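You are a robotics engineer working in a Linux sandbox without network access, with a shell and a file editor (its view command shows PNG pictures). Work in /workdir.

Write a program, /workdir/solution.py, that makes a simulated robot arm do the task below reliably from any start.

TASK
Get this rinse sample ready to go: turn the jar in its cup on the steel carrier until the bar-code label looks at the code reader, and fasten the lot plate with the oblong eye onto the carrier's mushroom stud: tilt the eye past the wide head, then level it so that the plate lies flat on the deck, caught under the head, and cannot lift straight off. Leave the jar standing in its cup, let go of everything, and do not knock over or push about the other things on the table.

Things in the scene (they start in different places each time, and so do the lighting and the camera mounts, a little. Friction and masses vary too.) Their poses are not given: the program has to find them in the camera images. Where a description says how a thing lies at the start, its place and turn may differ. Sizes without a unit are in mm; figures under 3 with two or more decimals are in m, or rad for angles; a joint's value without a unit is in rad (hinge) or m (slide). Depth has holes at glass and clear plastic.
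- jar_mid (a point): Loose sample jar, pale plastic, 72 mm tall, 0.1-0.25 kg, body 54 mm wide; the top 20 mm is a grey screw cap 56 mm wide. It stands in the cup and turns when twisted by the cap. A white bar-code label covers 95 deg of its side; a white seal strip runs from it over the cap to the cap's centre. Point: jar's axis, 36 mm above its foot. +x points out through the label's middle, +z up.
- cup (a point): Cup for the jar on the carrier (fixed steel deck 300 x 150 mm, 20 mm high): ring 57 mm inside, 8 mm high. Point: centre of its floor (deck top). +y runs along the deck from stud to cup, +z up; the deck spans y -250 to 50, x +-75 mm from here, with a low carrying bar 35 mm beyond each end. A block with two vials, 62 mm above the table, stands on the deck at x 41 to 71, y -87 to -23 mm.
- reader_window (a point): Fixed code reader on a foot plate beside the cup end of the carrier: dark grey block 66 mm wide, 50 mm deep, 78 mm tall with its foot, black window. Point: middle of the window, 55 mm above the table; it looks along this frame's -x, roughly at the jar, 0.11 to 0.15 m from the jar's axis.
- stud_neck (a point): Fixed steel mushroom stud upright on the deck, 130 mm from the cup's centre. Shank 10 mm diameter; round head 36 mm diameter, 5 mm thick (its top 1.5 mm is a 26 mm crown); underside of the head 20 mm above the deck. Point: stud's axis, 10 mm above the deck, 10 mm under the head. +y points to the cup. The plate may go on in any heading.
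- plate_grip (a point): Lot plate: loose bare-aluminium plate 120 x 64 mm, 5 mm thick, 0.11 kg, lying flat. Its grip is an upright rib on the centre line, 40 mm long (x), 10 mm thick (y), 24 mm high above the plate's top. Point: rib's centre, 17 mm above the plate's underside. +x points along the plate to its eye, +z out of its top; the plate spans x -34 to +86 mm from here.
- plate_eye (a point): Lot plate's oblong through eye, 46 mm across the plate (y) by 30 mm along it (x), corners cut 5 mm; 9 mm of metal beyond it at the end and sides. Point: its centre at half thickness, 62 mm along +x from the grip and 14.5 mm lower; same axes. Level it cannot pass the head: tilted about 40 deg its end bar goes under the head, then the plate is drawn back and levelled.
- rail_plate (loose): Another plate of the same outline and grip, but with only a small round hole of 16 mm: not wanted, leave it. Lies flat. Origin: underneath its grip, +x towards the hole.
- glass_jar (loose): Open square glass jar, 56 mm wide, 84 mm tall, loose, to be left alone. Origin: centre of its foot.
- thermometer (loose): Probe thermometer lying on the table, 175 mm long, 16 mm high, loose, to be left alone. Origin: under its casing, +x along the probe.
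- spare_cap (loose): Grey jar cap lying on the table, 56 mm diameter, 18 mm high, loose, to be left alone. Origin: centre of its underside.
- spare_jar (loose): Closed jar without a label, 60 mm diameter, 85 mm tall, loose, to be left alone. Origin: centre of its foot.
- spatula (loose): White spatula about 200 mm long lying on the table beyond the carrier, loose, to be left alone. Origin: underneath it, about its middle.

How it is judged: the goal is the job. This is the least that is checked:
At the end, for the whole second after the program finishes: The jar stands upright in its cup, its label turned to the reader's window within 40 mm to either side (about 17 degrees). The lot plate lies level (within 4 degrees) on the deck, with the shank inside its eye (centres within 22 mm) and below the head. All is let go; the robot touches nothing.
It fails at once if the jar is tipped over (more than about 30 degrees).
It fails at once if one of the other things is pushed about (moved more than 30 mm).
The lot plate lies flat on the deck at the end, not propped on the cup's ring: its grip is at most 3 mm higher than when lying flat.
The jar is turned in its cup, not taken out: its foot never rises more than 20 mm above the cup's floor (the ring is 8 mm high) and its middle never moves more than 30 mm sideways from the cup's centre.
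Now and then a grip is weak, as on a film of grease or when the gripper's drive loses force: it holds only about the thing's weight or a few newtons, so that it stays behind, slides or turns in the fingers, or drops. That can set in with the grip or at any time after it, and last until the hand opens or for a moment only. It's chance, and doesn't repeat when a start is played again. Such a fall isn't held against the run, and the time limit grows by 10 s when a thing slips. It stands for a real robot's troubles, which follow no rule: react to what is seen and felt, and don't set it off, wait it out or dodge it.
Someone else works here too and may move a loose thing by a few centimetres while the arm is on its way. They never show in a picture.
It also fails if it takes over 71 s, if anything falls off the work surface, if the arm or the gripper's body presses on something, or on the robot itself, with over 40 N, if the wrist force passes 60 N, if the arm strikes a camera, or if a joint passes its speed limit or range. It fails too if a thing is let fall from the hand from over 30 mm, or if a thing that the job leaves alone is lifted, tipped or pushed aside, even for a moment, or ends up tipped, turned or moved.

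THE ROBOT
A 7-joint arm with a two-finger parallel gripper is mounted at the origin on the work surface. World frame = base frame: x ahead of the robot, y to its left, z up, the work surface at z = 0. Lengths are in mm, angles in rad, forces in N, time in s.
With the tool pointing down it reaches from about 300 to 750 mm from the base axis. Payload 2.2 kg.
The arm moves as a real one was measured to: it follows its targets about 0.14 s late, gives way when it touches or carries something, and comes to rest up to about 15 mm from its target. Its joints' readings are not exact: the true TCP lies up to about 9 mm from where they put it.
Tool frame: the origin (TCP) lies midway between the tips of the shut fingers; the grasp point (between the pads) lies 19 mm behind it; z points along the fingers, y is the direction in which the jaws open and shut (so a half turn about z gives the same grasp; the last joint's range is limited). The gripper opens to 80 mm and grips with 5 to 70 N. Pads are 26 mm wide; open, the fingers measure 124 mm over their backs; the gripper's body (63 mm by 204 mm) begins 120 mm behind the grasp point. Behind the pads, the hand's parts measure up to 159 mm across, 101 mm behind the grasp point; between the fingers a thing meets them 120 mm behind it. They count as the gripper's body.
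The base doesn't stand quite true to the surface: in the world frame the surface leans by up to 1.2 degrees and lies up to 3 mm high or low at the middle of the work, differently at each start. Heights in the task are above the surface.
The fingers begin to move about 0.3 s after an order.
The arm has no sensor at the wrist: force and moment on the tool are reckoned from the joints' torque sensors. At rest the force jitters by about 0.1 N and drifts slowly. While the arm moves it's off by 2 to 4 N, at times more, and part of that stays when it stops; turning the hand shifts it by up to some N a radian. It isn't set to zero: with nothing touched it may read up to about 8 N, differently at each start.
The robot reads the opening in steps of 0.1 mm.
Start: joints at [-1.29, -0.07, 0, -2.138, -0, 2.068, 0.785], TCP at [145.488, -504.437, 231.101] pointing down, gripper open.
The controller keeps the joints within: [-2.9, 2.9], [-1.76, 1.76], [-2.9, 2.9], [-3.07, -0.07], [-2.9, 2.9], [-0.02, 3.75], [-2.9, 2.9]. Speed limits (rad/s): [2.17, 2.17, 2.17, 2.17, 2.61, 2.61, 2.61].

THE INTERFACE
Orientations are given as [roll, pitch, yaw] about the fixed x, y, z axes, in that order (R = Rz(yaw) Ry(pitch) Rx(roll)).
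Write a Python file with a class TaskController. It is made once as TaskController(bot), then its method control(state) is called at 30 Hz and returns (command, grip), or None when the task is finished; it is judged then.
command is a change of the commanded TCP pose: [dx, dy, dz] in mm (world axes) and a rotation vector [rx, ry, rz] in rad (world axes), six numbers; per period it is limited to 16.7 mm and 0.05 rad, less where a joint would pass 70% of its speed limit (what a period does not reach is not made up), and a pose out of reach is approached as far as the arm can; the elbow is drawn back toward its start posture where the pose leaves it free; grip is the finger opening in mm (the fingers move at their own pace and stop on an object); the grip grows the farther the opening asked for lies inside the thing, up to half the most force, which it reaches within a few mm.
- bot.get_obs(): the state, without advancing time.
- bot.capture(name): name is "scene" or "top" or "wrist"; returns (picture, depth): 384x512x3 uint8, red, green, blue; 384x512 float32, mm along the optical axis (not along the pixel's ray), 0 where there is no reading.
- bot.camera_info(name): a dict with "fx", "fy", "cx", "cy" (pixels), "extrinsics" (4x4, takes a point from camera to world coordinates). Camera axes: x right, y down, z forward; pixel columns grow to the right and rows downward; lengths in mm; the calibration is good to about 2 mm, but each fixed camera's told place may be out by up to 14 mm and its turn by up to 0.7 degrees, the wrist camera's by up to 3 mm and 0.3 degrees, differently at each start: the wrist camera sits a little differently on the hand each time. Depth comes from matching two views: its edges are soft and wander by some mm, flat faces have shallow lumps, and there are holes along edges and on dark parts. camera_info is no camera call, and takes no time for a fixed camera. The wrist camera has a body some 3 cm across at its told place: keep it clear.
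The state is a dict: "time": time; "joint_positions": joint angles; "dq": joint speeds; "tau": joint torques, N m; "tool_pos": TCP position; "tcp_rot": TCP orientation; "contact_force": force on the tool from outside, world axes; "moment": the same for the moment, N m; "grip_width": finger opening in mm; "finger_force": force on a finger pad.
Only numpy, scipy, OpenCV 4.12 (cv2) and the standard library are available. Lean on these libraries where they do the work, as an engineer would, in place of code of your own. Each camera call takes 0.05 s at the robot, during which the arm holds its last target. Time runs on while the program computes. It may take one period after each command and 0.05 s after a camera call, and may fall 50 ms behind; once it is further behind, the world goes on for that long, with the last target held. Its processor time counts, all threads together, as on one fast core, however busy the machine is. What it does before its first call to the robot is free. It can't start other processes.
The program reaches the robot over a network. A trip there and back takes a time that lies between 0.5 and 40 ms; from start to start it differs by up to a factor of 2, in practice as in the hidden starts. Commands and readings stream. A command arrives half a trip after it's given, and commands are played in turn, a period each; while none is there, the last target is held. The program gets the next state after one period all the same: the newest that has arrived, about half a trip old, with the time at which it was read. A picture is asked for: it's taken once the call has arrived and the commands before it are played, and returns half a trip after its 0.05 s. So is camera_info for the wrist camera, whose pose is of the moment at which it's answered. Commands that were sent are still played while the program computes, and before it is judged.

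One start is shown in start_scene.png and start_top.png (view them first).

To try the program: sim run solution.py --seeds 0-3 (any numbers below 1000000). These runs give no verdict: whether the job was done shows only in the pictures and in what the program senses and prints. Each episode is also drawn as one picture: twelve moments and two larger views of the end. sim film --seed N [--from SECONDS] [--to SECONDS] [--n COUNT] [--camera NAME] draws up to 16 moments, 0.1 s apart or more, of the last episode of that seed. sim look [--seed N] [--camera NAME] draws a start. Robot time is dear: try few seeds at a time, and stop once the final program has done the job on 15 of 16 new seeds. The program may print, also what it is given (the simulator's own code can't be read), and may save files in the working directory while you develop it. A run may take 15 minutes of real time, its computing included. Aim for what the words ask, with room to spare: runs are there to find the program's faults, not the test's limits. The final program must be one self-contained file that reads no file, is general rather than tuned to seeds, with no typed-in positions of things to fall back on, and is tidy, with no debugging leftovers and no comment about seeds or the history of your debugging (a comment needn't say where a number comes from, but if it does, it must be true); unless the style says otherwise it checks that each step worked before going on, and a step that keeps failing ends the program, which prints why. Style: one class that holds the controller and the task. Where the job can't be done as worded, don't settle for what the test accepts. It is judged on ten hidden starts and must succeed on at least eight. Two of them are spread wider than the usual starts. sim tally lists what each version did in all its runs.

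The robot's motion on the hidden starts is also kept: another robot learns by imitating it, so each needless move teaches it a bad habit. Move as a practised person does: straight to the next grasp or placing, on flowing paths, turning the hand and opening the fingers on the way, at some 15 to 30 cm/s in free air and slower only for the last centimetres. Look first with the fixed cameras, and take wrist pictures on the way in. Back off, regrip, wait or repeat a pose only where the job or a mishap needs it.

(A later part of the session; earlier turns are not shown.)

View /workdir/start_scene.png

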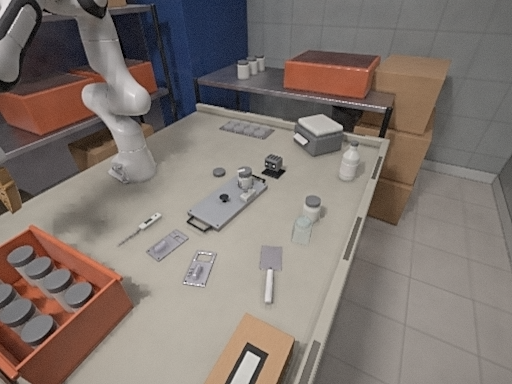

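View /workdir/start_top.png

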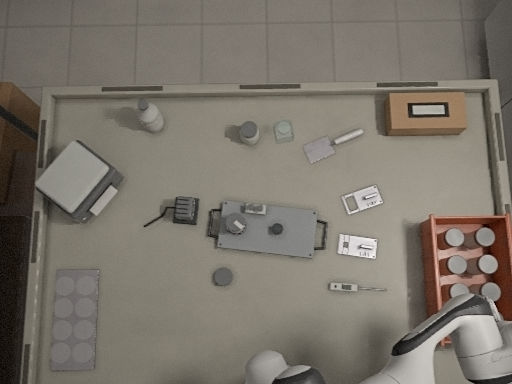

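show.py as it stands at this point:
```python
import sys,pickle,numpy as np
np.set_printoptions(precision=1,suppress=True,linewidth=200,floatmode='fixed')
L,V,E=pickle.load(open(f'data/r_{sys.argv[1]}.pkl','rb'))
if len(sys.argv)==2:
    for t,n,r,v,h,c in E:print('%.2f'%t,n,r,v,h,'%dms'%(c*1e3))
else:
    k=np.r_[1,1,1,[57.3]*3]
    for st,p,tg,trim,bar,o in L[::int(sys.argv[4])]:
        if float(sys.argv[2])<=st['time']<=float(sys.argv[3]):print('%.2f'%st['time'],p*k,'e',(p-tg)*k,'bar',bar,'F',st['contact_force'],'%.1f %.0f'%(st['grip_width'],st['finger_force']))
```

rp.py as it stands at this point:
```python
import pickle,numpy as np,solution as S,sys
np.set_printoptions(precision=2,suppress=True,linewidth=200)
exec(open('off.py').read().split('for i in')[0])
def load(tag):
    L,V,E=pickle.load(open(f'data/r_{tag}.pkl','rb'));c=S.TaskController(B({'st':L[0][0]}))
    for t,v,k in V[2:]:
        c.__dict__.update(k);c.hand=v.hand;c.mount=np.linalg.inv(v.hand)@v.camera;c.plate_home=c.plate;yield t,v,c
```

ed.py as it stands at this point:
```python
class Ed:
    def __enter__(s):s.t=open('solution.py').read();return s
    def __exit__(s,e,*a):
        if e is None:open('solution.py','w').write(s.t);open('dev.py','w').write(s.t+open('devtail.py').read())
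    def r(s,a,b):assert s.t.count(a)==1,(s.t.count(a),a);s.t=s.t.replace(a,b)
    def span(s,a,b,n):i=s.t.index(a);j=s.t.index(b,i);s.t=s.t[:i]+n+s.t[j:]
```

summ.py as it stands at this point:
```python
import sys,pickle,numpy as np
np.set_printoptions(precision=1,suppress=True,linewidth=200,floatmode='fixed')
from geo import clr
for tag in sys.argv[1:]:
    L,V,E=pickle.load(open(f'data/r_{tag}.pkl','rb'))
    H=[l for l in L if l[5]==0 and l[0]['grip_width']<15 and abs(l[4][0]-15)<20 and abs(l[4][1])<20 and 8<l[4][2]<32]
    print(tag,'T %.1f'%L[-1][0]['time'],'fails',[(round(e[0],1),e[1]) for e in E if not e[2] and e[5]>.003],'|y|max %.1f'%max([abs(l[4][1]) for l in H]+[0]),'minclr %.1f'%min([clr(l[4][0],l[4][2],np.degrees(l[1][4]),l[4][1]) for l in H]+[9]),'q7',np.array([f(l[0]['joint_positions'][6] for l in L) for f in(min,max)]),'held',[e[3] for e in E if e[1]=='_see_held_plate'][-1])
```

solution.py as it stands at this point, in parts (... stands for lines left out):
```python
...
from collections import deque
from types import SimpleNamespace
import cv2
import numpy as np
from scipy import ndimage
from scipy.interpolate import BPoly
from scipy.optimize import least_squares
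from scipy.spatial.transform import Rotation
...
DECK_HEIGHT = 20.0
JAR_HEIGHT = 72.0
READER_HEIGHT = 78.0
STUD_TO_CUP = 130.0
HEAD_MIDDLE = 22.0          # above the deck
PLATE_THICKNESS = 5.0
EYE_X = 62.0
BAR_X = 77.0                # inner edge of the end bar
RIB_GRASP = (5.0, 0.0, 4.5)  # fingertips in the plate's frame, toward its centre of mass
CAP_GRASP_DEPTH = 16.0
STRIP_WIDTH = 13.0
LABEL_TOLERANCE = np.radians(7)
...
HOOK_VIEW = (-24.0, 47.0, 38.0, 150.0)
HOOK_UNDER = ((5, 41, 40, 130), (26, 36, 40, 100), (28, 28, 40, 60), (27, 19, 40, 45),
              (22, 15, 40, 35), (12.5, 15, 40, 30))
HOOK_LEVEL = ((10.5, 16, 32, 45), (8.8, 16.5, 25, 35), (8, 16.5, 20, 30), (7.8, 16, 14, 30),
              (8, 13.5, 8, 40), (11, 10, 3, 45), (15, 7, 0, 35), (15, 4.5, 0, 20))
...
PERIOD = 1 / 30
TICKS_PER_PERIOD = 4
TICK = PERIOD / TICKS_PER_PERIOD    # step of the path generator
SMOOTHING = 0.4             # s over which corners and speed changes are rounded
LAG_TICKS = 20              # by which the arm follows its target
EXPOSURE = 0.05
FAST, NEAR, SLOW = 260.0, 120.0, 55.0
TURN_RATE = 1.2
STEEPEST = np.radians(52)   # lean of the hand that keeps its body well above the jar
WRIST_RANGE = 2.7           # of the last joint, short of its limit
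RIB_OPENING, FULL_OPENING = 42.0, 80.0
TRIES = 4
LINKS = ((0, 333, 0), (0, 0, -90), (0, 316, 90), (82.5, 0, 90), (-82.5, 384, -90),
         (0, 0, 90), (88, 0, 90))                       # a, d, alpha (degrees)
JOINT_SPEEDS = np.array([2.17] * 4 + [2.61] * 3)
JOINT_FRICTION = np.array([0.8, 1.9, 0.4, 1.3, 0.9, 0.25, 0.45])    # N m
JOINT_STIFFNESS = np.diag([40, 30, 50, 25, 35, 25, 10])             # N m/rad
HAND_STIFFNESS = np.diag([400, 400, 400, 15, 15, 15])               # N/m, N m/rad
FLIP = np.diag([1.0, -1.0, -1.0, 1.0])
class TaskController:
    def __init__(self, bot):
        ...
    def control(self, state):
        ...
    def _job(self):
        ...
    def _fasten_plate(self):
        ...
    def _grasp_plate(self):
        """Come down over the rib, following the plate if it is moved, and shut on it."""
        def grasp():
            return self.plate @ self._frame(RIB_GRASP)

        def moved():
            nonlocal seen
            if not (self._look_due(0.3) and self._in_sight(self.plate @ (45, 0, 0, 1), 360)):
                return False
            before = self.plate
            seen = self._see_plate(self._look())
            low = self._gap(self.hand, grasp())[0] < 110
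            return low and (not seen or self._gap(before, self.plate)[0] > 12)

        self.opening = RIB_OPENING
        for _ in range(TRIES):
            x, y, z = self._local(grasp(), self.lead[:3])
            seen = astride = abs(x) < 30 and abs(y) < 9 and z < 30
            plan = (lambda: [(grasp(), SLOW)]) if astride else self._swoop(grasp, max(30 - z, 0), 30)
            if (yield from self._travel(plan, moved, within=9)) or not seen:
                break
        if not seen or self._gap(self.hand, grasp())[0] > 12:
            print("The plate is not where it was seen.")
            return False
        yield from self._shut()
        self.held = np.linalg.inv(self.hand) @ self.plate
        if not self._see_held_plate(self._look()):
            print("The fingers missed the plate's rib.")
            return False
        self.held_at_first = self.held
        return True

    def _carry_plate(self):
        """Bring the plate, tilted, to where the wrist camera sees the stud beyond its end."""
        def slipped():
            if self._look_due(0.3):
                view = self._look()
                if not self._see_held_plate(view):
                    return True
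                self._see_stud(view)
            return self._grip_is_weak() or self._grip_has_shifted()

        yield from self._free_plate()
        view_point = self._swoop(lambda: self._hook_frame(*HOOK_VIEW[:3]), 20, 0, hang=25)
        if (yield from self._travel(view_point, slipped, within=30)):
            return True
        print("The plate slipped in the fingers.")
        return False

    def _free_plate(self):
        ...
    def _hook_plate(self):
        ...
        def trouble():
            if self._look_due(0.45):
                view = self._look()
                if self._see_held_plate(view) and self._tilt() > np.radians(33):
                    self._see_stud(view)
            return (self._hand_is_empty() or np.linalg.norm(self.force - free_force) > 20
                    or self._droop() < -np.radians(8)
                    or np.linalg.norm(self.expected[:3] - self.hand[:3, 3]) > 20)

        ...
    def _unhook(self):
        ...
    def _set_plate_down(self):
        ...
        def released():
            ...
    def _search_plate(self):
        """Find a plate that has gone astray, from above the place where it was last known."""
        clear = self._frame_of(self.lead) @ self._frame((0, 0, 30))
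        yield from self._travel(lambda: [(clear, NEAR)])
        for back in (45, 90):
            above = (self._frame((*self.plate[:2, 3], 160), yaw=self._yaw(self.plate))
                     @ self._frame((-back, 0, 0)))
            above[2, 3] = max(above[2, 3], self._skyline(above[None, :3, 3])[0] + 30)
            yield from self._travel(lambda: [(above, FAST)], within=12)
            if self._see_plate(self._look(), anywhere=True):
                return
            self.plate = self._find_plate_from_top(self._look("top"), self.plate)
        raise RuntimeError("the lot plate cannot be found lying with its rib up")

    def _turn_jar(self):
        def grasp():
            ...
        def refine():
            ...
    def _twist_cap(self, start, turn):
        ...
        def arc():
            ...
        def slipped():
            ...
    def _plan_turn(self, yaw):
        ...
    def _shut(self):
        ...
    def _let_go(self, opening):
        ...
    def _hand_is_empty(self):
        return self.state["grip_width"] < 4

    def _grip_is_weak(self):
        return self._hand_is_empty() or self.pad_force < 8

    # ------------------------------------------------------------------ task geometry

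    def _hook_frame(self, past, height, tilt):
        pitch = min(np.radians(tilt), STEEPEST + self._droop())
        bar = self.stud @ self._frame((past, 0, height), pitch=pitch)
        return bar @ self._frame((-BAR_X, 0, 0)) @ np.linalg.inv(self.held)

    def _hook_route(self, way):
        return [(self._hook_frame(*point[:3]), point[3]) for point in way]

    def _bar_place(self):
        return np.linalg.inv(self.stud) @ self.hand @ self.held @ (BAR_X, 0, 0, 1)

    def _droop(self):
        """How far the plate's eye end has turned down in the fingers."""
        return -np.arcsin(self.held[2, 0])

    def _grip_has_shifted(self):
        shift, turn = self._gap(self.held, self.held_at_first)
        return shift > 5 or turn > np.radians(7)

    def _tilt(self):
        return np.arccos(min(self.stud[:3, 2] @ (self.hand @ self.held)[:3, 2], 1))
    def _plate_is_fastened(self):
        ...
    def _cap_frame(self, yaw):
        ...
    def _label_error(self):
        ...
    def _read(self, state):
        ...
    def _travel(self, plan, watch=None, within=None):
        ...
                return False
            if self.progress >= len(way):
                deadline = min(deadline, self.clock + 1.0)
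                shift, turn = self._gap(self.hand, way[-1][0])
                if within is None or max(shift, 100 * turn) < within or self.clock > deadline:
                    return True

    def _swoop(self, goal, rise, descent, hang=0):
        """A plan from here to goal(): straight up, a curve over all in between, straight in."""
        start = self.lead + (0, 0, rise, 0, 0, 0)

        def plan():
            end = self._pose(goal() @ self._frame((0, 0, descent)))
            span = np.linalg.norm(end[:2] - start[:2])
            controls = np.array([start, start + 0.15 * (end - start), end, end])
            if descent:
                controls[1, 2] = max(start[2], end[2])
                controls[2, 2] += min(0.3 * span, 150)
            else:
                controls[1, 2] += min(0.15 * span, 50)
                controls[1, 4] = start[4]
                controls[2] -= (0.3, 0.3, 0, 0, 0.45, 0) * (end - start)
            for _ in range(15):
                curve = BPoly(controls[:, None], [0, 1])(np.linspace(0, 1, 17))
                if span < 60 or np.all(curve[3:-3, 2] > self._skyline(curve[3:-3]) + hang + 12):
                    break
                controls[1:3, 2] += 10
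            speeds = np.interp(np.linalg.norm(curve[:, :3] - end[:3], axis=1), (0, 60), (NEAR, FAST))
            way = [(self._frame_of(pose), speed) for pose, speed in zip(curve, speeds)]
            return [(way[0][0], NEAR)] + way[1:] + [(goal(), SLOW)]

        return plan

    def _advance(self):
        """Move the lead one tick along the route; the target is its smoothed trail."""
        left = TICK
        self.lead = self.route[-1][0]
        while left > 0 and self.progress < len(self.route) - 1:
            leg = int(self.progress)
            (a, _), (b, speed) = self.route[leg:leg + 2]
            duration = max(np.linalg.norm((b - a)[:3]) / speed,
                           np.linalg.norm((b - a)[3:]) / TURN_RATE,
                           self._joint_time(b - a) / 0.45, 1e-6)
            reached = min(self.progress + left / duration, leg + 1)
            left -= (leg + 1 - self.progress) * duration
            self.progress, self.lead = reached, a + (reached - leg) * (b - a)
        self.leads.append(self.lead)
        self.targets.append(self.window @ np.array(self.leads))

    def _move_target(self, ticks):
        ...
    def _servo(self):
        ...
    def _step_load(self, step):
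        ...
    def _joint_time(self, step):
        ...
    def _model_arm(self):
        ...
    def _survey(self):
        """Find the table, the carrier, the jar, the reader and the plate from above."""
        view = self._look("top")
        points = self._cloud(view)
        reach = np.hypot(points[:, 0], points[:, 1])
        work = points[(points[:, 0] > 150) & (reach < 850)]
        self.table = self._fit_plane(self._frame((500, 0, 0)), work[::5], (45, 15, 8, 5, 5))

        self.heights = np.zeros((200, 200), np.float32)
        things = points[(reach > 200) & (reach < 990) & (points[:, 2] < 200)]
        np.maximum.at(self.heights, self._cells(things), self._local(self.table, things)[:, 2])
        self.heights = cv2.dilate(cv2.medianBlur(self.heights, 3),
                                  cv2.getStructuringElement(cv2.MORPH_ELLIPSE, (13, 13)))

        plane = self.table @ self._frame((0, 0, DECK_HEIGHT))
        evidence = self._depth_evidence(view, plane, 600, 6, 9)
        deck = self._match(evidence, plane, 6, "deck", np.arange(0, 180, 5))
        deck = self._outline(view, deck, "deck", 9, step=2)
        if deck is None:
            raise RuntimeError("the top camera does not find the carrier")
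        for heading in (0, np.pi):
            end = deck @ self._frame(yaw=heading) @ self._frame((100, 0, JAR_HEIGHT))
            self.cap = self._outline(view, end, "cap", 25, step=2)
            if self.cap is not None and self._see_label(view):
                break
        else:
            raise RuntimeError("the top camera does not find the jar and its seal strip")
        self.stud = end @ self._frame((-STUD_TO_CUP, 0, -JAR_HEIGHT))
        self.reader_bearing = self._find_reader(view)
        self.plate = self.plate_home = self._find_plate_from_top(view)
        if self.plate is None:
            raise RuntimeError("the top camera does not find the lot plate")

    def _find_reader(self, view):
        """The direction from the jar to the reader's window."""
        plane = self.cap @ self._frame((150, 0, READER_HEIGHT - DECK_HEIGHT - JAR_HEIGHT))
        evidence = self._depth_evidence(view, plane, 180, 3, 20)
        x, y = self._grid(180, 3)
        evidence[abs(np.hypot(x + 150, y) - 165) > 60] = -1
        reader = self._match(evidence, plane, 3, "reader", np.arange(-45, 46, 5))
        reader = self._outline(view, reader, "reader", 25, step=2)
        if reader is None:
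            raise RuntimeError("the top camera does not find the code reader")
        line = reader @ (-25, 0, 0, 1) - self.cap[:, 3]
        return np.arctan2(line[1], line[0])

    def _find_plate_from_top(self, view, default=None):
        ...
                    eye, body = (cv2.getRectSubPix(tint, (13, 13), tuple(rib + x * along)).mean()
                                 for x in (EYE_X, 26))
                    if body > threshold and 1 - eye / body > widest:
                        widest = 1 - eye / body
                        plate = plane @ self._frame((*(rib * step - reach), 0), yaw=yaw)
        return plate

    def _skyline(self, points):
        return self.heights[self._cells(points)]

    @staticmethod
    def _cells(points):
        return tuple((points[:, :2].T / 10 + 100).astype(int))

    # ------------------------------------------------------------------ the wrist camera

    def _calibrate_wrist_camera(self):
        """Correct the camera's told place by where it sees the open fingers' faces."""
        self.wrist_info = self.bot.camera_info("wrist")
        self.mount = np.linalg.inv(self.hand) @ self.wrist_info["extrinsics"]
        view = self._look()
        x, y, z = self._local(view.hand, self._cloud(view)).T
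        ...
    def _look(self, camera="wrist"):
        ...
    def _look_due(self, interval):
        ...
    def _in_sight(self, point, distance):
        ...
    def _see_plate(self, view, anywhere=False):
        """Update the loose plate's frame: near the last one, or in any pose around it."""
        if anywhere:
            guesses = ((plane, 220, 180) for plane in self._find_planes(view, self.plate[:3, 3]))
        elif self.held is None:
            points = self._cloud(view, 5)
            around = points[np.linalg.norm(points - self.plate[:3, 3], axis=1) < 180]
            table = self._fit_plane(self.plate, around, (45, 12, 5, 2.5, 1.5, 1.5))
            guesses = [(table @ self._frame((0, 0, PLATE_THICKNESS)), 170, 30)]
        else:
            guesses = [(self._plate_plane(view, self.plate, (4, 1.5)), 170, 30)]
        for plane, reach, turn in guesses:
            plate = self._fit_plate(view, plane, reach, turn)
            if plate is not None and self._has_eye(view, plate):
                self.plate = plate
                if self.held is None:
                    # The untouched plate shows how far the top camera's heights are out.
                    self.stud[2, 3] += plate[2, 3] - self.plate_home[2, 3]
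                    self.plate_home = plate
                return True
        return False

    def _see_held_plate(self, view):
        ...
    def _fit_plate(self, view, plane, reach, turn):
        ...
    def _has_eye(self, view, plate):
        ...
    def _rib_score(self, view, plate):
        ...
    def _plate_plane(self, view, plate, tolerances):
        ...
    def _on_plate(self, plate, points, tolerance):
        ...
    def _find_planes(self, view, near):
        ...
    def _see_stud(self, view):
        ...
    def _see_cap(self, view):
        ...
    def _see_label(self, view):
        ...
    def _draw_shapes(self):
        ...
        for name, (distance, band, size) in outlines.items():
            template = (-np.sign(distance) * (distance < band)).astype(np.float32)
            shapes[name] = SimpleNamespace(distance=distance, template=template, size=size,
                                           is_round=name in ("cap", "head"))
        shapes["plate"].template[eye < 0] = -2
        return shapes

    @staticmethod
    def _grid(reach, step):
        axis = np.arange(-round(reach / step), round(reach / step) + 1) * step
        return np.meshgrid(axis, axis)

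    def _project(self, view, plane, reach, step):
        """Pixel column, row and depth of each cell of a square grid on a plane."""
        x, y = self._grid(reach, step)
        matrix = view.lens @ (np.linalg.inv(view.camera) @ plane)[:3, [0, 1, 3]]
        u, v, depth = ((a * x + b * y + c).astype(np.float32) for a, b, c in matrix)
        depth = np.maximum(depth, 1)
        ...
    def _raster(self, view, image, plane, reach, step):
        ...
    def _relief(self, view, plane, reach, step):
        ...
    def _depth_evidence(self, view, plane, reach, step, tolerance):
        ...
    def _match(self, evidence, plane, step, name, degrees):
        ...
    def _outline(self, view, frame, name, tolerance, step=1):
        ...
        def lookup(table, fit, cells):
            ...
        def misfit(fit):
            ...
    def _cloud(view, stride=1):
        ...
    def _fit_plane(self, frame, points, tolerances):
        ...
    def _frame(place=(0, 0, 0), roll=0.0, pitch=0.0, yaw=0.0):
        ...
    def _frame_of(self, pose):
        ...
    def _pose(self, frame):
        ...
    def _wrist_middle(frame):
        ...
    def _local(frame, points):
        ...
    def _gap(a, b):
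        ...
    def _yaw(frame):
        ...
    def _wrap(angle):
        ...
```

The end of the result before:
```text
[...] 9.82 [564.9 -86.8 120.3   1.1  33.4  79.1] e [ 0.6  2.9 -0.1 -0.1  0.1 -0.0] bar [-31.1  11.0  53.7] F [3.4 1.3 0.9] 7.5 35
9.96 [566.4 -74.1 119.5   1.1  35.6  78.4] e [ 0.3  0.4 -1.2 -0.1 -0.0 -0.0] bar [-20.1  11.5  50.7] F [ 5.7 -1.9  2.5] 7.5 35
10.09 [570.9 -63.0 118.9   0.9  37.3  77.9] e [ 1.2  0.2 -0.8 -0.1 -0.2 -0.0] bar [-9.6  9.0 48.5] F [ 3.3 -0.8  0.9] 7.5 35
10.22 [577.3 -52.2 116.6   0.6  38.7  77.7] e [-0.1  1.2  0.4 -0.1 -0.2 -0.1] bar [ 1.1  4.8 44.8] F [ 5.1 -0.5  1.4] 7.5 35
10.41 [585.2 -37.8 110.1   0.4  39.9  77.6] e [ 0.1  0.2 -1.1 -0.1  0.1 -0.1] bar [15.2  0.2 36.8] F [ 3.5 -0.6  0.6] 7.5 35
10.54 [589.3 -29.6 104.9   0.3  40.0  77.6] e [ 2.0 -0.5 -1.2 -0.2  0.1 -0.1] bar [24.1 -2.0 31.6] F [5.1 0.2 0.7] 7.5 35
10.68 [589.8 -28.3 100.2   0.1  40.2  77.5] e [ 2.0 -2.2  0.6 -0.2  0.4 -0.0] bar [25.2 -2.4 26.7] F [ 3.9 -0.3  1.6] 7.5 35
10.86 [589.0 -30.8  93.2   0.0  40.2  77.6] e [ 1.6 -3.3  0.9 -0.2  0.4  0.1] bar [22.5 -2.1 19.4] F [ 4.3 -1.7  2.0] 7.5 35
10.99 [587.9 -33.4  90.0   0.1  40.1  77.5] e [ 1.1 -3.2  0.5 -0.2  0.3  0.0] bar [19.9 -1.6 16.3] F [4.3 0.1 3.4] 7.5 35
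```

```bash
cd /workdir; python3 show.py 22803 | head -14; python3 show.py 22803 2.5 7.5 3; sim film --seed 11 --from 3 --to 6.5 --n 8
```

```text
0.05 _see_label True [153.0   0.0] [ 145.5 -504.4  231.3] 23ms
2.52 _see_plate True [ 535.9 -459.9    8.5   -0.4    1.7  108.4] [ 430.6 -457.8  186.9] 63ms
2.91 _see_plate True [ 537.0 -458.8    8.3   -0.3    1.4  108.8] [ 486.7 -456.8  145.7] 59ms
3.29 _see_plate True [ 536.6 -458.3    8.4   -0.5    1.3  108.2] [ 529.2 -450.4   85.9] 72ms
3.67 _see_plate True [ 536.7 -457.7    8.1   -0.4    1.3  109.0] [ 543.0 -452.6   43.4] 66ms
4.03 _see_plate True [ 536.4 -457.5    8.1   -0.4    1.3  108.9] [ 542.3 -453.0   22.0] 67ms
5.04 _see_held_plate True [-2.1  0.8 -0.3 -0.5  0.3 -0.3] [ 528.0 -459.8    8.5] 35ms
5.39 _see_held_plate True [-2.1 -0.3 -0.4 -0.4  0.3 -0.1] [ 528.5 -452.3   19.1] 34ms
5.39 _see_stud False [439.0  -0.8  19.8  -0.1   0.4  75.0] [ 528.5 -452.3   19.1] 0ms
5.78 _see_held_plate True [-2.1 -0.1 -0.2 -0.4  0.4 -0.2] [ 522.6 -408.4   62.0] 37ms
5.78 _see_stud False [439.0  -0.8  19.8  -0.1   0.4  75.0] [ 522.6 -408.4   62.0] 0ms
6.16 _see_held_plate True [-2.1 -0.3 -0.3 -0.3  0.3  0.1] [ 500.6 -348.8   82.0] 35ms
6.16 _see_stud False [439.0  -0.8  19.8  -0.1   0.4  75.0] [ 500.6 -348.8   82.0] 0ms
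6.52 _see_held_plate True [-2.0 -0.1 -0.2 -0.3  0.4 -0.2] [ 480.0 -287.4   96.2] 39ms
2.58 [ 438.7 -456.2  180.5    0.2    0.3   68.9] e [ 0.1  0.4 -0.6  0.0 -0.1 -0.4] bar [0.0 0.0 0.0] F [ 0.5  4.3 -1.0] 42.0 0
2.68 [ 449.8 -455.6  171.8    0.1    0.4   74.6] e [ 1.5 -0.2 -1.7  0.0  0.0  0.8] bar [0.0 0.0 0.0] F [ 0.1  5.1 -0.4] 42.0 0
2.78 [ 463.5 -456.5  162.9    0.0    0.7   80.3] e [-1.5 -1.1  1.9 -0.0  0.1 -0.2] bar [0.0 0.0 0.0] F [-0.1  4.8  0.7] 42.0 0
2.94 [ 492.5 -456.1  139.7   -0.4    1.3   90.5] e [-2.4  1.8  2.6 -0.1 -0.0 -0.4] bar [0.0 0.0 0.0] F [1.9 6.1 0.2] 42.0 0
3.04 [ 505.0 -452.9  122.0   -0.2    1.1   95.3] e [ 0.4  5.0 -4.1  0.2 -0.5  0.5] bar [0.0 0.0 0.0] F [-0.4  8.5 -2.7] 42.0 0
3.14 [ 514.7 -450.5  107.2   -0.2    0.8   99.5] e [-0.7  6.0 -1.8  0.1 -0.7 -0.2] bar [0.0 0.0 0.0] F [-1.1 11.2  2.7] 42.0 3
3.29 [ 529.2 -450.4   85.9   -0.5    1.3  105.6] e [ 1.4  4.1  4.5 -0.2 -0.1  0.1] bar [0.0 0.0 0.0] F [0.3 6.6 0.4] 42.0 0
3.39 [ 534.3 -455.1   68.9   -0.6    1.7  107.4] e [ 3.0 -1.3  0.2 -0.3  0.3  0.3] bar [0.0 0.0 0.0] F [3.7 6.2 1.3] 42.0 3
3.49 [ 541.1 -455.3   57.6   -1.1    1.9  108.3] e [ 7.8 -1.8  2.4 -0.8  0.5  0.3] bar [0.0 0.0 0.0] F [5.7 8.0 6.2] 41.9 4
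3.59 [ 543.6 -453.8   51.9   -1.0    2.1  108.6] e [ 9.3 -0.6  7.2 -0.6  0.8  0.4] bar [0.0 0.0 0.0] F [6.8 5.7 4.0] 41.9 4
3.74 [ 542.0 -452.1   35.3   -0.6    1.8  108.7] e [ 7.4  1.0  0.2 -0.1  0.5  0.5] bar [0.0 0.0 0.0] F [ 3.3  7.3 -0.9] 41.9 1
3.84 [ 542.3 -452.8   27.3   -0.6    1.8  108.7] e [ 7.6  0.3 -2.2 -0.1  0.4  0.4] bar [0.0 0.0 0.0] F [5.9 7.1 2.2] 41.9 3
3.94 [ 542.2 -452.9   24.4   -0.4    1.7  109.0] e [7.3 0.1 1.1 0.0 0.4 0.4] bar [0.0 0.0 0.0] F [ 7.0 10.1  4.6] 41.9 4
4.09 [ 542.7 -452.8   20.3   -0.5    1.7  109.1] e [ 7.8  0.0  4.1 -0.1  0.4  0.2] bar [0.0 0.0 0.0] F [8.4 8.4 5.2] 41.9 5
4.19 [ 543.0 -451.9   16.2   -0.7    1.5  108.8] e [ 8.0  0.9  2.6 -0.3  0.3 -0.1] bar [0.0 0.0 0.0] F [11.0  8.3  4.0] 41.9 6
4.29 [ 542.9 -451.0   14.3   -0.7    1.4  108.8] e [ 8.0  1.7  1.8 -0.3  0.1 -0.1] bar [0.0 0.0 0.0] F [11.6  9.1  3.6] 41.8 6
4.39 [ 542.9 -450.9   14.0   -0.8    1.3  108.8] e [ 8.1  1.8  1.5 -0.4  0.0 -0.1] bar [0.0 0.0 0.0] F [12.8  8.8  5.1] 41.8 7
4.49 [ 542.7 -450.8   13.7   -0.7    1.3  108.9] e [ 8.0  1.8  1.2 -0.3  0.0 -0.1] bar [0.0 0.0 0.0] F [13.6  9.4  4.9] 41.8 7
4.59 [ 541.2 -451.7   13.0   -0.5    1.3  108.8] e [ 6.5  1.0  0.4 -0.2  0.0 -0.1] bar [0.0 0.0 0.0] F [8.8 9.2 3.4] 38.5 5
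4.69 [ 537.0 -453.9   11.2   -0.3    1.2  108.7] e [ 2.2 -1.3 -1.4  0.1 -0.1 -0.3] bar [0.0 0.0 0.0] F [7.3 8.4 1.5] 29.5 3
4.79 [ 532.4 -456.2    9.2   -0.0    1.0  108.7] e [-2.4 -3.5 -3.3  0.4 -0.2 -0.3] bar [0.0 0.0 0.0] F [3.8 9.1 1.1] 19.6 2
4.89 [ 529.0 -458.8    8.5    0.1    1.0  108.6] e [-5.7 -6.1 -4.0  0.5 -0.3 -0.3] bar [0.0 0.0 0.0] F [0.8 6.3 1.6] 9.7 4
5.04 [ 528.0 -459.8    8.5    0.1    0.9  108.7] e [-6.8 -7.1 -4.0  0.5 -0.3 -0.2] bar [-358.0 -163.0  -16.1] F [-0.2  5.9  1.2] 7.9 36
5.14 [ 528.2 -459.0    8.7    0.2    1.0  108.8] e [-6.6 -6.4 -3.9  0.6 -0.3 -0.2] bar [-357.3 -162.9  -16.0] F [-0.8  4.8 -0.5] 7.9 36
5.24 [ 528.1 -456.7    9.5    0.1    0.8  108.9] e [-6.7 -4.1 -4.2  0.5 -0.4 -0.1] bar [-355.2 -162.1  -14.9] F [ 0.8  5.1 -3.0] 7.9 36
5.39 [ 528.5 -452.3   19.1   -0.3    0.9  108.7] e [-5.9 -0.9 -4.2  0.1 -0.4 -0.1] bar [-350.4 -162.1   -5.4] F [-0.4  5.2 -1.7] 7.9 36
5.49 [ 528.2 -447.2   30.4   -0.4    1.2  108.5] e [-4.9  0.1 -2.3 -0.0 -0.2  0.1] bar [-345.5 -160.8    5.5] F [-1.1  3.4 -2.5] 7.9 36
5.59 [ 526.9 -437.5   42.3   -0.2    1.7  107.4] e [-2.6 -1.4 -2.2  0.2 -0.1  0.2] bar [-335.7 -158.3   16.9] F [-1.0  3.3 -2.3] 7.9 36
5.69 [ 525.4 -423.2   53.5   -0.1    2.5  105.8] e [ 0.9 -3.3 -2.2  0.2 -0.1  0.4] bar [-321.3 -155.0   27.2] F [ 0.7  4.3 -3.0] 7.9 36
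5.84 [ 519.3 -396.6   67.7   -0.0    3.8  103.2] e [ 2.0  0.7  0.9  0.2 -0.2  0.5] bar [-295.8 -145.1   39.9] F [ 0.5  6.1 -1.3] 7.9 36
5.94 [ 513.2 -383.1   73.6   -0.0    4.9  101.4] e [-0.4  2.3  2.2  0.2  0.1  0.0] bar [-283.3 -138.0   44.4] F [ 1.4  4.6 -1.2] 7.9 36
6.04 [ 506.7 -369.6   77.2    0.1    6.1   99.5] e [-1.5 -1.2  0.0  0.2 -0.1  0.2] bar [-271.1 -130.5   46.5] F [-0.3  4.0 -3.5] 7.9 36
6.19 [ 499.3 -341.5   83.6    0.2    8.4   96.4] e [-0.3 -0.5 -1.3  0.3 -0.1  0.2] bar [-244.8 -119.8   50.2] F [-0.7  8.6 -2.6] 7.9 36
6.29 [ 494.3 -323.5   88.7    0.2    9.8   94.7] e [-1.1  4.3  0.7  0.2  0.1  0.1] bar [-228.3 -112.4   53.7] F [-1.2  6.6 -2.6] 7.9 36
6.39 [ 487.9 -309.2   92.8    0.1   11.5   92.6] e [-1.8  0.4  0.9  0.1  0.1  0.0] bar [-215.7 -105.3   55.7] F [ 0.4  5.1 -1.8] 7.9 36
6.55 [ 478.5 -280.8   97.0    0.0   14.3   89.3] e [-1.0 -3.2 -0.8  0.1 -0.2  0.3] bar [-190.3  -93.2   56.5] F [-1.2  7.8 -2.5] 7.9 36
6.65 [ 474.2 -262.9   99.6   -0.2   15.6   87.7] e [-1.6  2.7 -0.1 -0.1 -0.0  0.0] bar [-174.1  -86.4   57.5] F [ 0.0  7.2 -2.7] 7.9 36
6.75 [ 468.7 -247.1  102.4   -0.1   17.3   86.0] e [-1.9  2.1  0.3 -0.1 -0.1 -0.0] bar [-160.5  -79.2   58.3] F [-0.6  6.1 -1.5] 7.9 36
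6.90 [ 460.1 -221.3  105.6    0.1   20.2   83.4] e [-2.1  0.8  0.1 -0.0 -0.1 -0.1] bar [-138.5  -67.8   58.2] F [ 1.3  7.1 -3.5] 7.9 36
7.00 [ 456.4 -203.7  107.3    0.0   21.7   82.3] e [-1.5  5.1  0.4 -0.1 -0.1 -0.0] bar [-123.0  -61.1   58.2] F [-0.0  8.3 -1.8] 7.9 36
7.10 [ 451.2 -192.2  109.1    0.1   23.4   81.0] e [-2.5  3.2  0.9 -0.1  0.1 -0.2] bar [-114.0  -54.8   58.0] F [ 0.2  5.4 -3.5] 7.9 36
7.20 [ 445.7 -178.5  110.1    0.4   25.3   79.7] e [-2.3 -1.7  0.5 -0.0 -0.2 -0.2] bar [-103.1  -47.5   56.9] F [ 1.1  5.9 -3.6] 7.9 36
7.35 [ 438.9 -146.9  111.4    0.6   28.6   78.4] e [-0.8  2.8 -0.0 -0.1 -0.2  0.0] bar [-76.4 -34.2  54.7] F [ 2.9  7.5 -5.3] 7.9 36
7.45 [ 433.3 -132.0  112.9    0.6   30.8   77.4] e [-1.8  3.4  0.7 -0.2  0.2 -0.1] bar [-64.8 -26.1  53.8] F [ 1.0  9.1 -4.2] 7.9 36
picture: /workdir/pics/part_0_11.png
```

View /workdir/pics/part_0_11.png

```bash
cd /workdir; python3 - <<'E'
from rp import *
import cv2
L,V,E=pickle.load(open('data/r_22803.pkl','rb'));ims=[V[0][1].rgb];hs=[]
for t,v,c in load(22803):
    if t<4.1:ims.append(v.rgb);P=c.plate
for v in(V[0][1],V[2][1]):
    q=c._local(P,c._cloud(v));q=q[(abs(q[:,0])<125)&(abs(q[:,1])<165)];q=q[np.argsort(q[:,2])];im=np.zeros((384,512,3),'u1')
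    col=cv2.applyColorMap(np.clip(q[:,2]*1.6+10,0,255).astype('u1')[:,None],cv2.COLORMAP_TURBO)[:,0,::-1]
    for p,k in zip(q,col):cv2.circle(im,(int(256-p[1]*1.5),int(192-p[0]*1.5)),3,k.tolist(),-1)
    cv2.rectangle(im,(256-48,192-129),(256+48,192+51),(255,255,255));ims.append(im);print(q[:,2].max())
cv2.imwrite('pics/a.png',np.vstack([np.hstack(ims[:4]),np.hstack(ims[4:8])])[...,::-1])
E
```

View /workdir/pics/a.png

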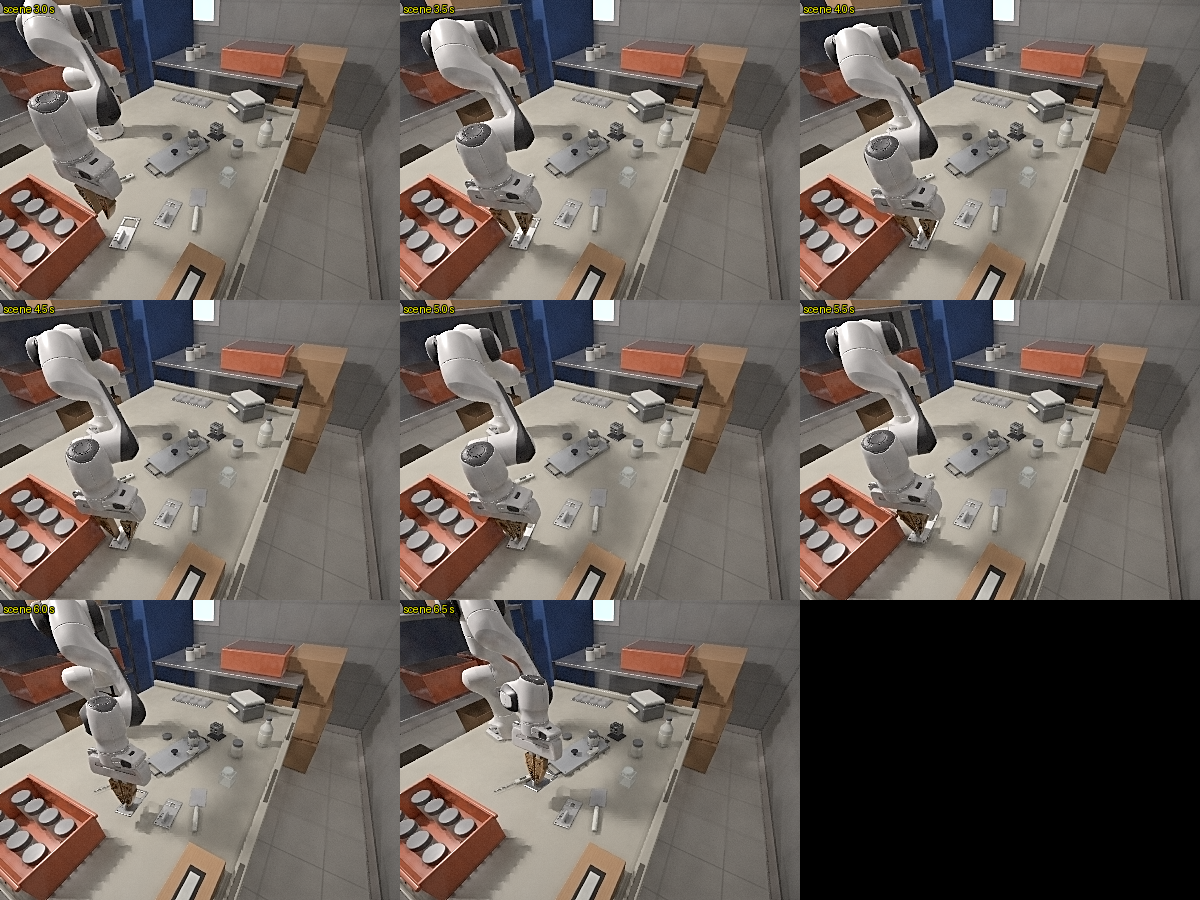

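```text
126.53045421969992
318.18738665439685
```

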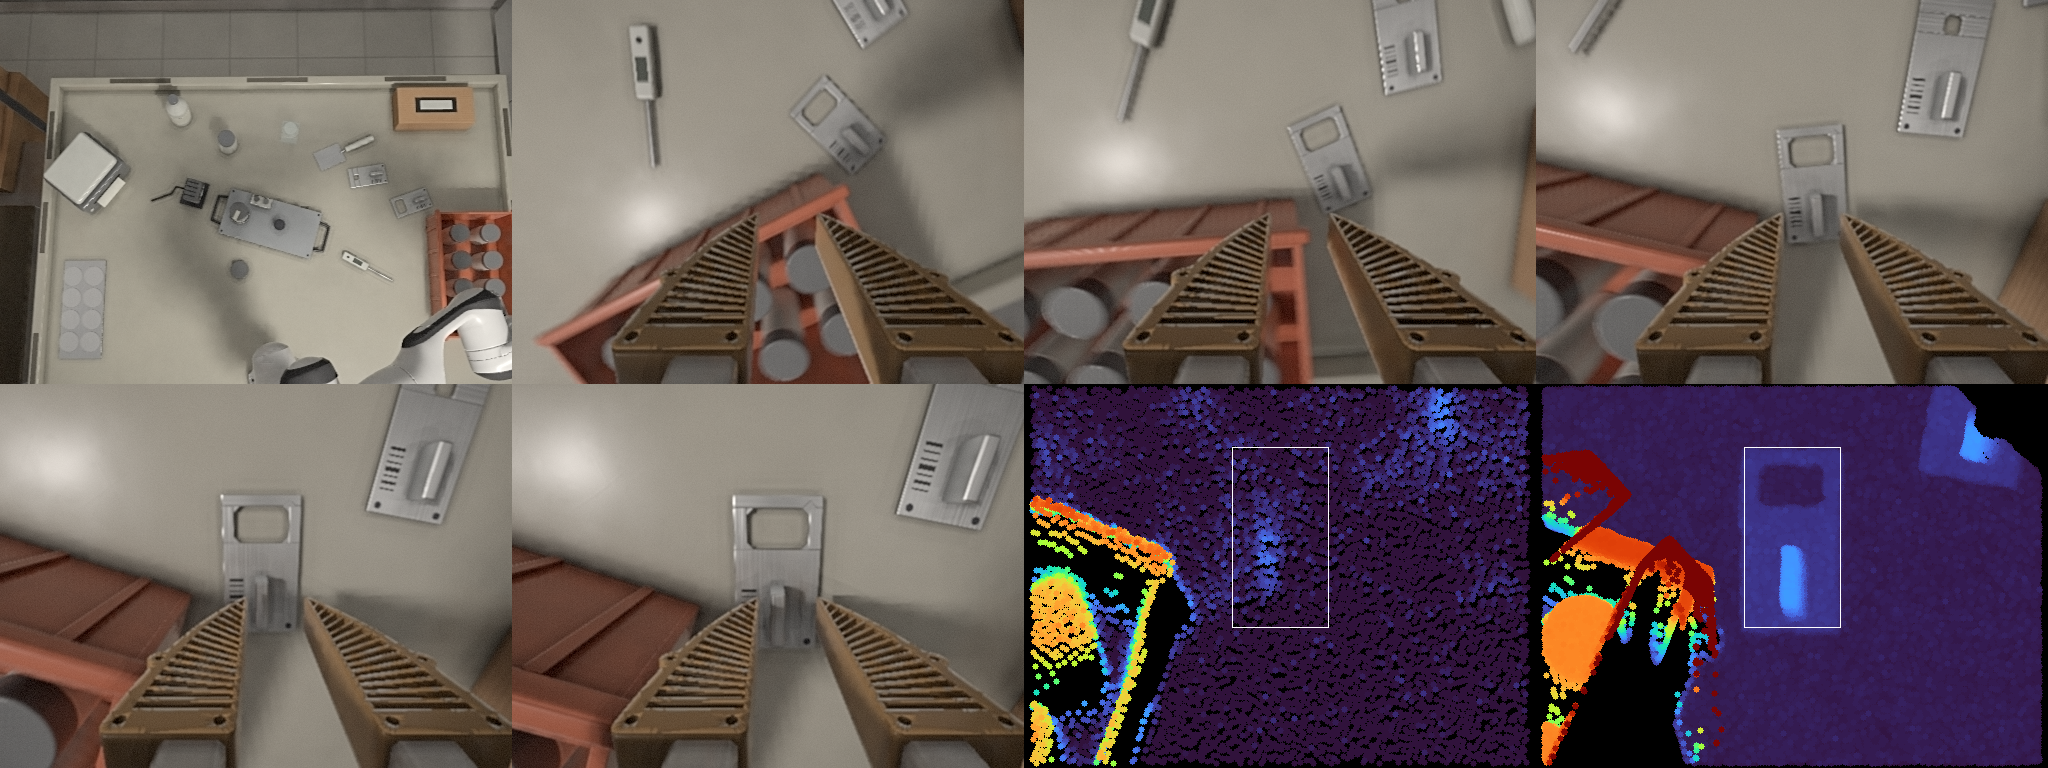

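```bash
cd /workdir; python3 - <<'E'
from ed import Ed
with Ed() as e:
    e.r('42.0, 80.0','30.0, 80.0\nROOM = 28.0                 # wanted between the hand and things that it passes\nLEANS = np.radians((0, 5, 10, 15))  # of the hand toward the eye, to grasp beside a tall thing')
    e.r('np.radians(52)','np.radians(56)')
    e.r('''            return self.plate @ self._frame(RIB_GRASP)
''','''            nonlocal lean
            lean = max(LEANS[LEANS >= lean],
                       key=lambda angle: min(self._clearance(self._rib_frame(angle)), ROOM))
            return self._rib_frame(lean)
''')
    e.r('self._gap(before, self.plate)[0] > 12','self._gap(before, self.plate)[0] > 7')
    e.r('''        self.opening = RIB_OPENING
''','''        self.opening, lean = RIB_OPENING, 0.0
''')
    e.r('abs(y) < 9 and z','abs(y) < 8 and z')
    e.r('''    def _hook_frame(self''','''    def _rib_frame(self, lean):
        return self.plate @ self._frame(np.add(RIB_GRASP, (0, 0, 10 * np.sin(lean))), pitch=lean)

    def _hook_frame(self''')
    e.r('STEEPEST + self._droop()','STEEPEST + self._pitch(self.held)')
    e.span('    def _droop','    def _grip_has','')
    e.r('self._droop() < -np.radians(8)','self._pitch(self.held_at_first) - self._pitch(self.held) > np.radians(8)')
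    e.r('''    @staticmethod
    def _yaw''','''    @staticmethod
    def _pitch(frame):
        return -np.arcsin(frame[2, 0])

    @staticmethod
    def _yaw''')
    e.r(', 20, 0, hang=25)',', 22, 0)')
    e.r('descent, hang=0)','descent)')
    e.span('            for _ in range(15):','            return [(way[0][0]','''            along = np.linspace(0, 1, 17)
            first, last = (self._clearance(self._frame_of(pose)) - 4 for pose in (start, end))
            room = np.minimum(first + 0.1 * span * along, last + 0.1 * span * (1 - along) ** 2)
            for _ in range(7):
                curve = BPoly(controls[:, None], [0, 1])(along)
                frames = [self._frame_of(pose) for pose in curve]
                if span < 50 or all(self._clearance(f) >= min(r, ROOM) for f, r in zip(frames, room)):
                    break
                controls[1:3, 2] += 15
            speeds = np.interp(np.linalg.norm(curve[:, :3] - end[:3], axis=1), (0, 60), (NEAR, FAST))
            way = list(zip(frames, speeds))
''')
    e.r('''    def _advance(self):''','''    def _clearance(self, hand):
        """Distance from the fingers, the gripper's body and a held plate to the tall things."""
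        x, y, z = self._local(hand, self.obstacles).T
        parts = [(abs(x) - 13, abs(y) - self.opening / 2 - np.interp(z, (0, 85), (3, 39)), -z),
                 (abs(x) - 32, abs(y) - 102, 135 - z)]
        if self.opening == 0:
            x, y, z = self._local(hand @ self.held, self.obstacles).T
            parts.append((abs(x - 26) - 60, abs(y) - 32, -PLATE_THICKNESS - z))
        return np.linalg.norm(np.maximum(parts, 0), axis=1).min()

    def _advance(self):''')
    e.span('        self.heights = np.zeros','        plane = self.table @ self._frame((0, 0, DECK','''        heights = np.zeros((200, 200), np.float32)
        things = points[(reach > 230) & (reach < 900) & (points[:, 2] < 200)]
        cells = (things[:, :2] / 10 + 100).astype(int)
        np.maximum.at(heights, tuple(cells.T), self._local(self.table, things)[:, 2])
        tall = cv2.medianBlur(heights, 3)[tuple(cells.T)] > 35
        tops = self._local(self.table, things)[:, 2] > heights[tuple(cells.T)] - 0.01
        self.obstacles = things[tall & tops]

''')
    e.span('    def _skyline','    # ------------------------------------------------------------------ the wrist','')
    e.r('''            above[2, 3] = max(above[2, 3], self._skyline(above[None, :3, 3])[0] + 30)
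''','')
    e.r('''        clear = self._frame_of(self.lead) @ self._frame((0, 0, 30))
        yield from self._travel(lambda: [(clear, NEAR)])''','''        clear = self._frame_of(self.lead) @ self._frame((0, 0, max(140 - self.lead[2], 0)))
        yield from self._travel(lambda: [(clear, FAST)])''')
    e.r('3], 160), yaw','3], 165), yaw')
    e.r('''                    self.stud[2, 3] += plate[2, 3] - self.plate_home[2, 3]
''','''                    rise = plate[2, 3] - self.plate_home[2, 3]
                    self.stud[2, 3] += rise
                    self.obstacles[:, 2] += rise
''')
E
python3 - <<'E'
from rp import *
import cv2,glob,time
ims=[]
for f in sorted(glob.glob('data/r_*')):
    L,V,E=pickle.load(open(f,'rb'));c=S.TaskController(B({'st':L[0][0]}));c._look=lambda n:V[0][1];c._survey();c.opening=30
    t=time.time();w=c._swoop(lambda:c._rib_frame(0),0,30)();t=time.time()-t
    cl=np.array([c._clearance(c._rib_frame(a)) for a in S.LEANS])
    c.lead=c._pose(c._rib_frame(0));c.held=np.linalg.inv(c._frame(S.RIB_GRASP));c.opening=0;w2=c._swoop(lambda:c._hook_frame(*S.HOOK_VIEW[:3]),22,0)()
    c.lead=c._pose(c._hook_frame(15,5,0));c.opening=80;w3=c._swoop(lambda:c._cap_frame(c.lead[5]),30,28)()
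    print(f,len(c.obstacles),cl,'%.3f'%t,[int(max(a[2,3] for a,_ in x)) for x in(w,w2,w3)])
    im=np.zeros((300,450,3),'u1')
    for p in c.obstacles:cv2.circle(im,(int(225-p[1]/4),int(240-p[0]/4)),1,cv2.applyColorMap(np.uint8([[max(0,p[2])*1.25]]),cv2.COLORMAP_TURBO)[0,0].tolist(),-1)
    ims.append(im)
cv2.imwrite('pics/a.png',np.vstack([np.hstack(ims[:3]),np.hstack(ims[3:6])]))
E
```

View /workdir/pics/a.png

```text
data/r_19732.pkl 1255 [50.46 62.19 74.01 85.78] 0.005 [231, 118, 134]
data/r_21658.pkl 1215 [ 94.54 100.93 107.78 114.94] 0.004 [231, 113, 126]
data/r_22803.pkl 1310 [11.14 13.56 16.15 18.3 ] 0.008 [243, 110, 121]
data/r_22888.pkl 1257 [ 67.19  79.43  91.65 103.76] 0.005 [233, 117, 133]
data/r_22952.pkl 1313 [ 67.69  79.69  91.62 102.7 ] 0.004 [232, 114, 126]
data/r_23845.pkl 1266 [138.18 150.28 162.13 169.24] 0.003 [231, 104, 119]
data/r_24095.pkl 1244 [101.03 108.07 101.29  95.11] 0.003 [231, 117, 132]
data/r_24544.pkl 1309 [40.83 52.67 64.54 76.33] 0.007 [247, 118, 131]
data/r_24943.pkl 1287 [58.41 68.44 79.14 90.17] 0.003 [231, 115, 126]
data/r_25346.pkl 1305 [12.14 19.62 29.81 39.92] 0.003 [231, 115, 130]
data/r_25689.pkl 1266 [136.78 148.82 160.98 173.13] 0.004 [231, 102, 117]
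data/r_26761.pkl 1362 [121.82 133.95 146.01 157.98] 0.003 [231, 108, 120]
data/r_27603.pkl 1182 [184.81 196.92 209.1  221.24] 0.004 [231, 113, 125]
```

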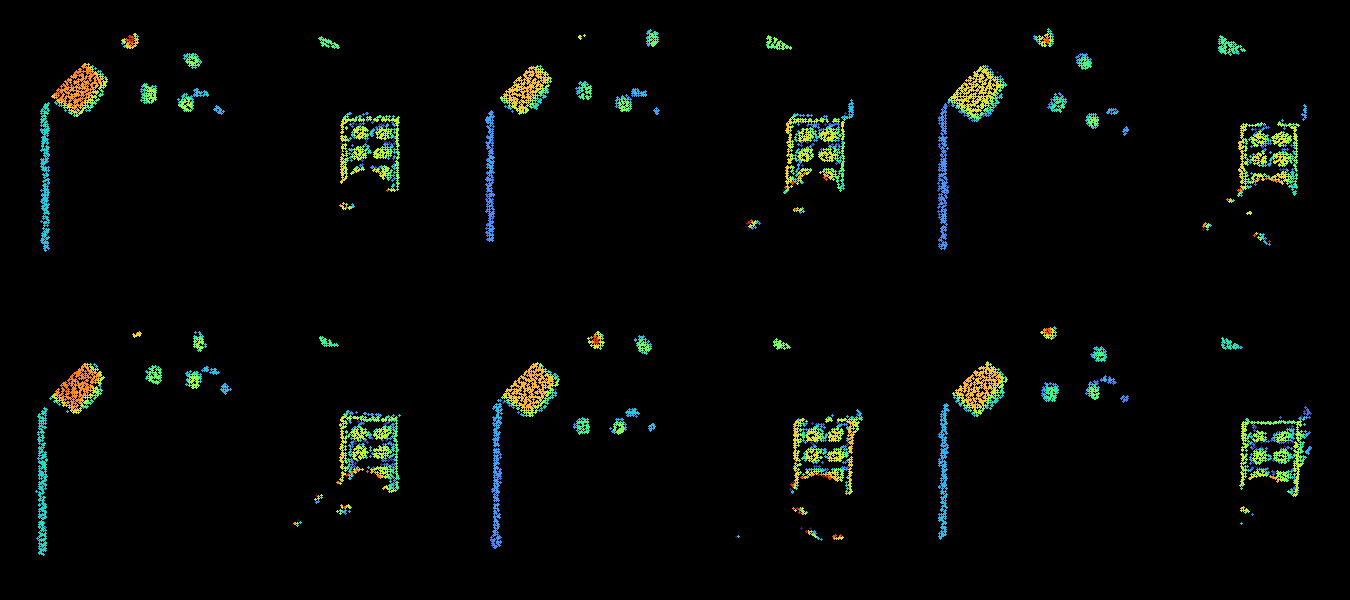

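```bash
cd /workdir; python3 - <<'E'
from ed import Ed
with Ed() as e:
    e.span('\n        heights = np.zeros','        plane = self.table @ self._frame((0, 0, DECK','        self.obstacles = self._find_obstacles(view)\n\n')
    e.r('''    def _find_reader(self''','''    def _find_obstacles(self, view):
        """The highest point in each 10 mm cell of the tall things, without the arm's fringe."""
        nearest = ndimage.minimum_filter(np.nan_to_num(view.depth, nan=np.inf), 11)
        depth = np.where(view.depth - nearest < 170, view.depth, np.nan)
        points = self._cloud(SimpleNamespace(depth=depth, camera=view.camera, lens=view.lens))
        reach = np.hypot(points[:, 0], points[:, 1])
        points = points[(reach > 230) & (reach < 900) & (points[:, 2] < 200)]
        height = self._local(self.table, points)[:, 2]
        cells = tuple((points[:, :2].T / 10 + 100).astype(int))
        tops = np.zeros((200, 200))
        np.maximum.at(tops, cells, height)
        return points[(ndimage.median_filter(tops, 3)[cells] > 35) & (height == tops[cells])]

    def _find_reader(self''')
    e.r('controls[2, 2] += min(0.3 * span, 150)','controls[2, :3] += min(0.3 * span, 150) * self._frame_of(end)[:3, 2]')
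E
cat > inj.py <<'E'

_Dev=TaskController
class TaskController(_Dev):
    phase=0
    def control(s,st):
        if s.phase==1 and s.grease:st=dict(st,finger_force=35.)
        r=super().control(st)
        if r is None:return r
        tag=int(s.V[0][1].camera[0,3]*100);b=s.L[-1][4];w=st['grip_width']
        cond,op,s.grease=CASES[tag](b,w,s)
        if s.phase==0 and r[1]==0 and cond:s.phase=1;print('inject',st['time'],b.round())
        if s.phase==1:
            if r[1]>0:s.phase=2
            else:
                s.n=getattr(s,'n',0)+1
                s.lost=getattr(s,'lost',0)+(s.bot.get_obs()['finger_force']<.05)
                return r[0],(0 if s.lost>2 and op<20 else op)
        return r
CASES={24095:lambda b,w,s:(w<12 and -200<b[0]<-1,9.8,True),
 25689:lambda b,w,s:(w<12 and -330<b[0]<-1,9.3,True),
 22888:lambda b,w,s:(w<12 and b[0]>5,9.7,False),
 22952:lambda b,w,s:(w<12 and 5<b[0]<18 and b[2]<20,9.7,False),
 26761:lambda b,w,s:(45<w<54,55.9,True)}
E
sim run dev.py --seeds 10,11 | tee out.txt; python3 summ.py $(awk '/ log /{print $2}' out.txt); cat dev.py inj.py > forced_slip.py; sim run forced_slip.py --seeds 0-4
```

```text
seed 10: ran (18.0 s, 0.23 s of it while the program computed)
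  peaks (forces smoothed over 0.04 s; joint_speed as a share of its limit): {'wrist_N': 2.22, 'joint_speed': 0.47}
  printed:
    Done: plate on the stud, label +1.8 deg from the reader's window.
    log 25346
seed 11: ran (18.01 s, 0.14 s of it while the program computed)
  peaks (forces smoothed over 0.04 s; joint_speed as a share of its limit): {'wrist_N': 4.26, 'joint_speed': 0.49}
  printed:
    Done: plate on the stud, label -4.1 deg from the reader's window.
    log 22803
seed 10 drawn, picture: /workdir/pics/film_37_10.png
seed 11 drawn, picture: /workdir/pics/film_37_11.png
2 run
25346 T 16.6 fails [(5.2, '_see_stud')] |y|max 2.7 minclr -1.0 q7 [-1.9  0.8] held [ -3.0   0.1  -7.9   0.1 -14.9   0.1]
22803 T 16.7 fails [] |y|max 2.4 minclr -0.5 q7 [-1.5  1.3] held [ -3.1  -0.1  -7.2  -0.1 -14.7  -0.0]
seed 0: ran (16.84 s, 0.34 s of it while the program computed)
  peaks (forces smoothed over 0.04 s; joint_speed as a share of its limit): {'wrist_N': 3.84, 'joint_speed': 0.5}
  printed:
    inject 4.6167 [-199. -164.   26.]
    Done: plate on the stud, label -2.8 deg from the reader's window.
    log 24095
seed 1: ran (18.27 s, 0.16 s of it while the program computed)
  peaks (forces smoothed over 0.04 s; joint_speed as a share of its limit): {'wrist_N': 4.13, 'joint_speed': 0.49}
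  printed:
    inject 5.2167 [-325.   37.   43.]
    Done: plate on the stud, label -1.4 deg from the reader's window.
    log 25689
seed 2: ran (16.1 s, 0.16 s of it while the program computed)
  peaks (forces smoothed over 0.04 s; joint_speed as a share of its limit): {'wrist_N': 4.56, 'joint_speed': 0.46}; upsets: ['lot_plate was moved 19 mm at 2.2 s']
  printed:
    inject 6.6083 [ 9. -1. 40.]
    Done: plate on the stud, label -2.8 deg from the reader's window.
    log 22888
seed 3: ran (18.04 s, 0.15 s of it while the program computed)
  peaks (forces smoothed over 0.04 s; joint_speed as a share of its limit): {'wrist_N': 2.63, 'joint_speed': 0.51}; upsets: ['lot_plate was moved 25 mm at 1.5 s']
  printed:
    inject 8.6417 [16.  1. 14.]
    Done: plate on the stud, label -0.2 deg from the reader's window.
    log 22952
seed 4: ran (19.67 s, 0.33 s of it while the program computed)
  peaks (forces smoothed over 0.04 s; joint_speed as a share of its limit): {'wrist_N': 3.32, 'joint_speed': 0.51}
  printed:
    inject 13.1 [203.   3.  52.]
    The jar slipped in the fingers.
    Done: plate on the stud, label +1.0 deg from the reader's window.
    log 26761
seed 0 drawn, picture: /workdir/pics/film_42_0.png
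seed 1 drawn, picture: /workdir/pics/film_42_1.png
seed 2 drawn, picture: /workdir/pics/film_42_2.png
seed 3 drawn, picture: /workdir/pics/film_42_3.png
seed 4 drawn, picture: /workdir/pics/film_42_4.png
5 run
```

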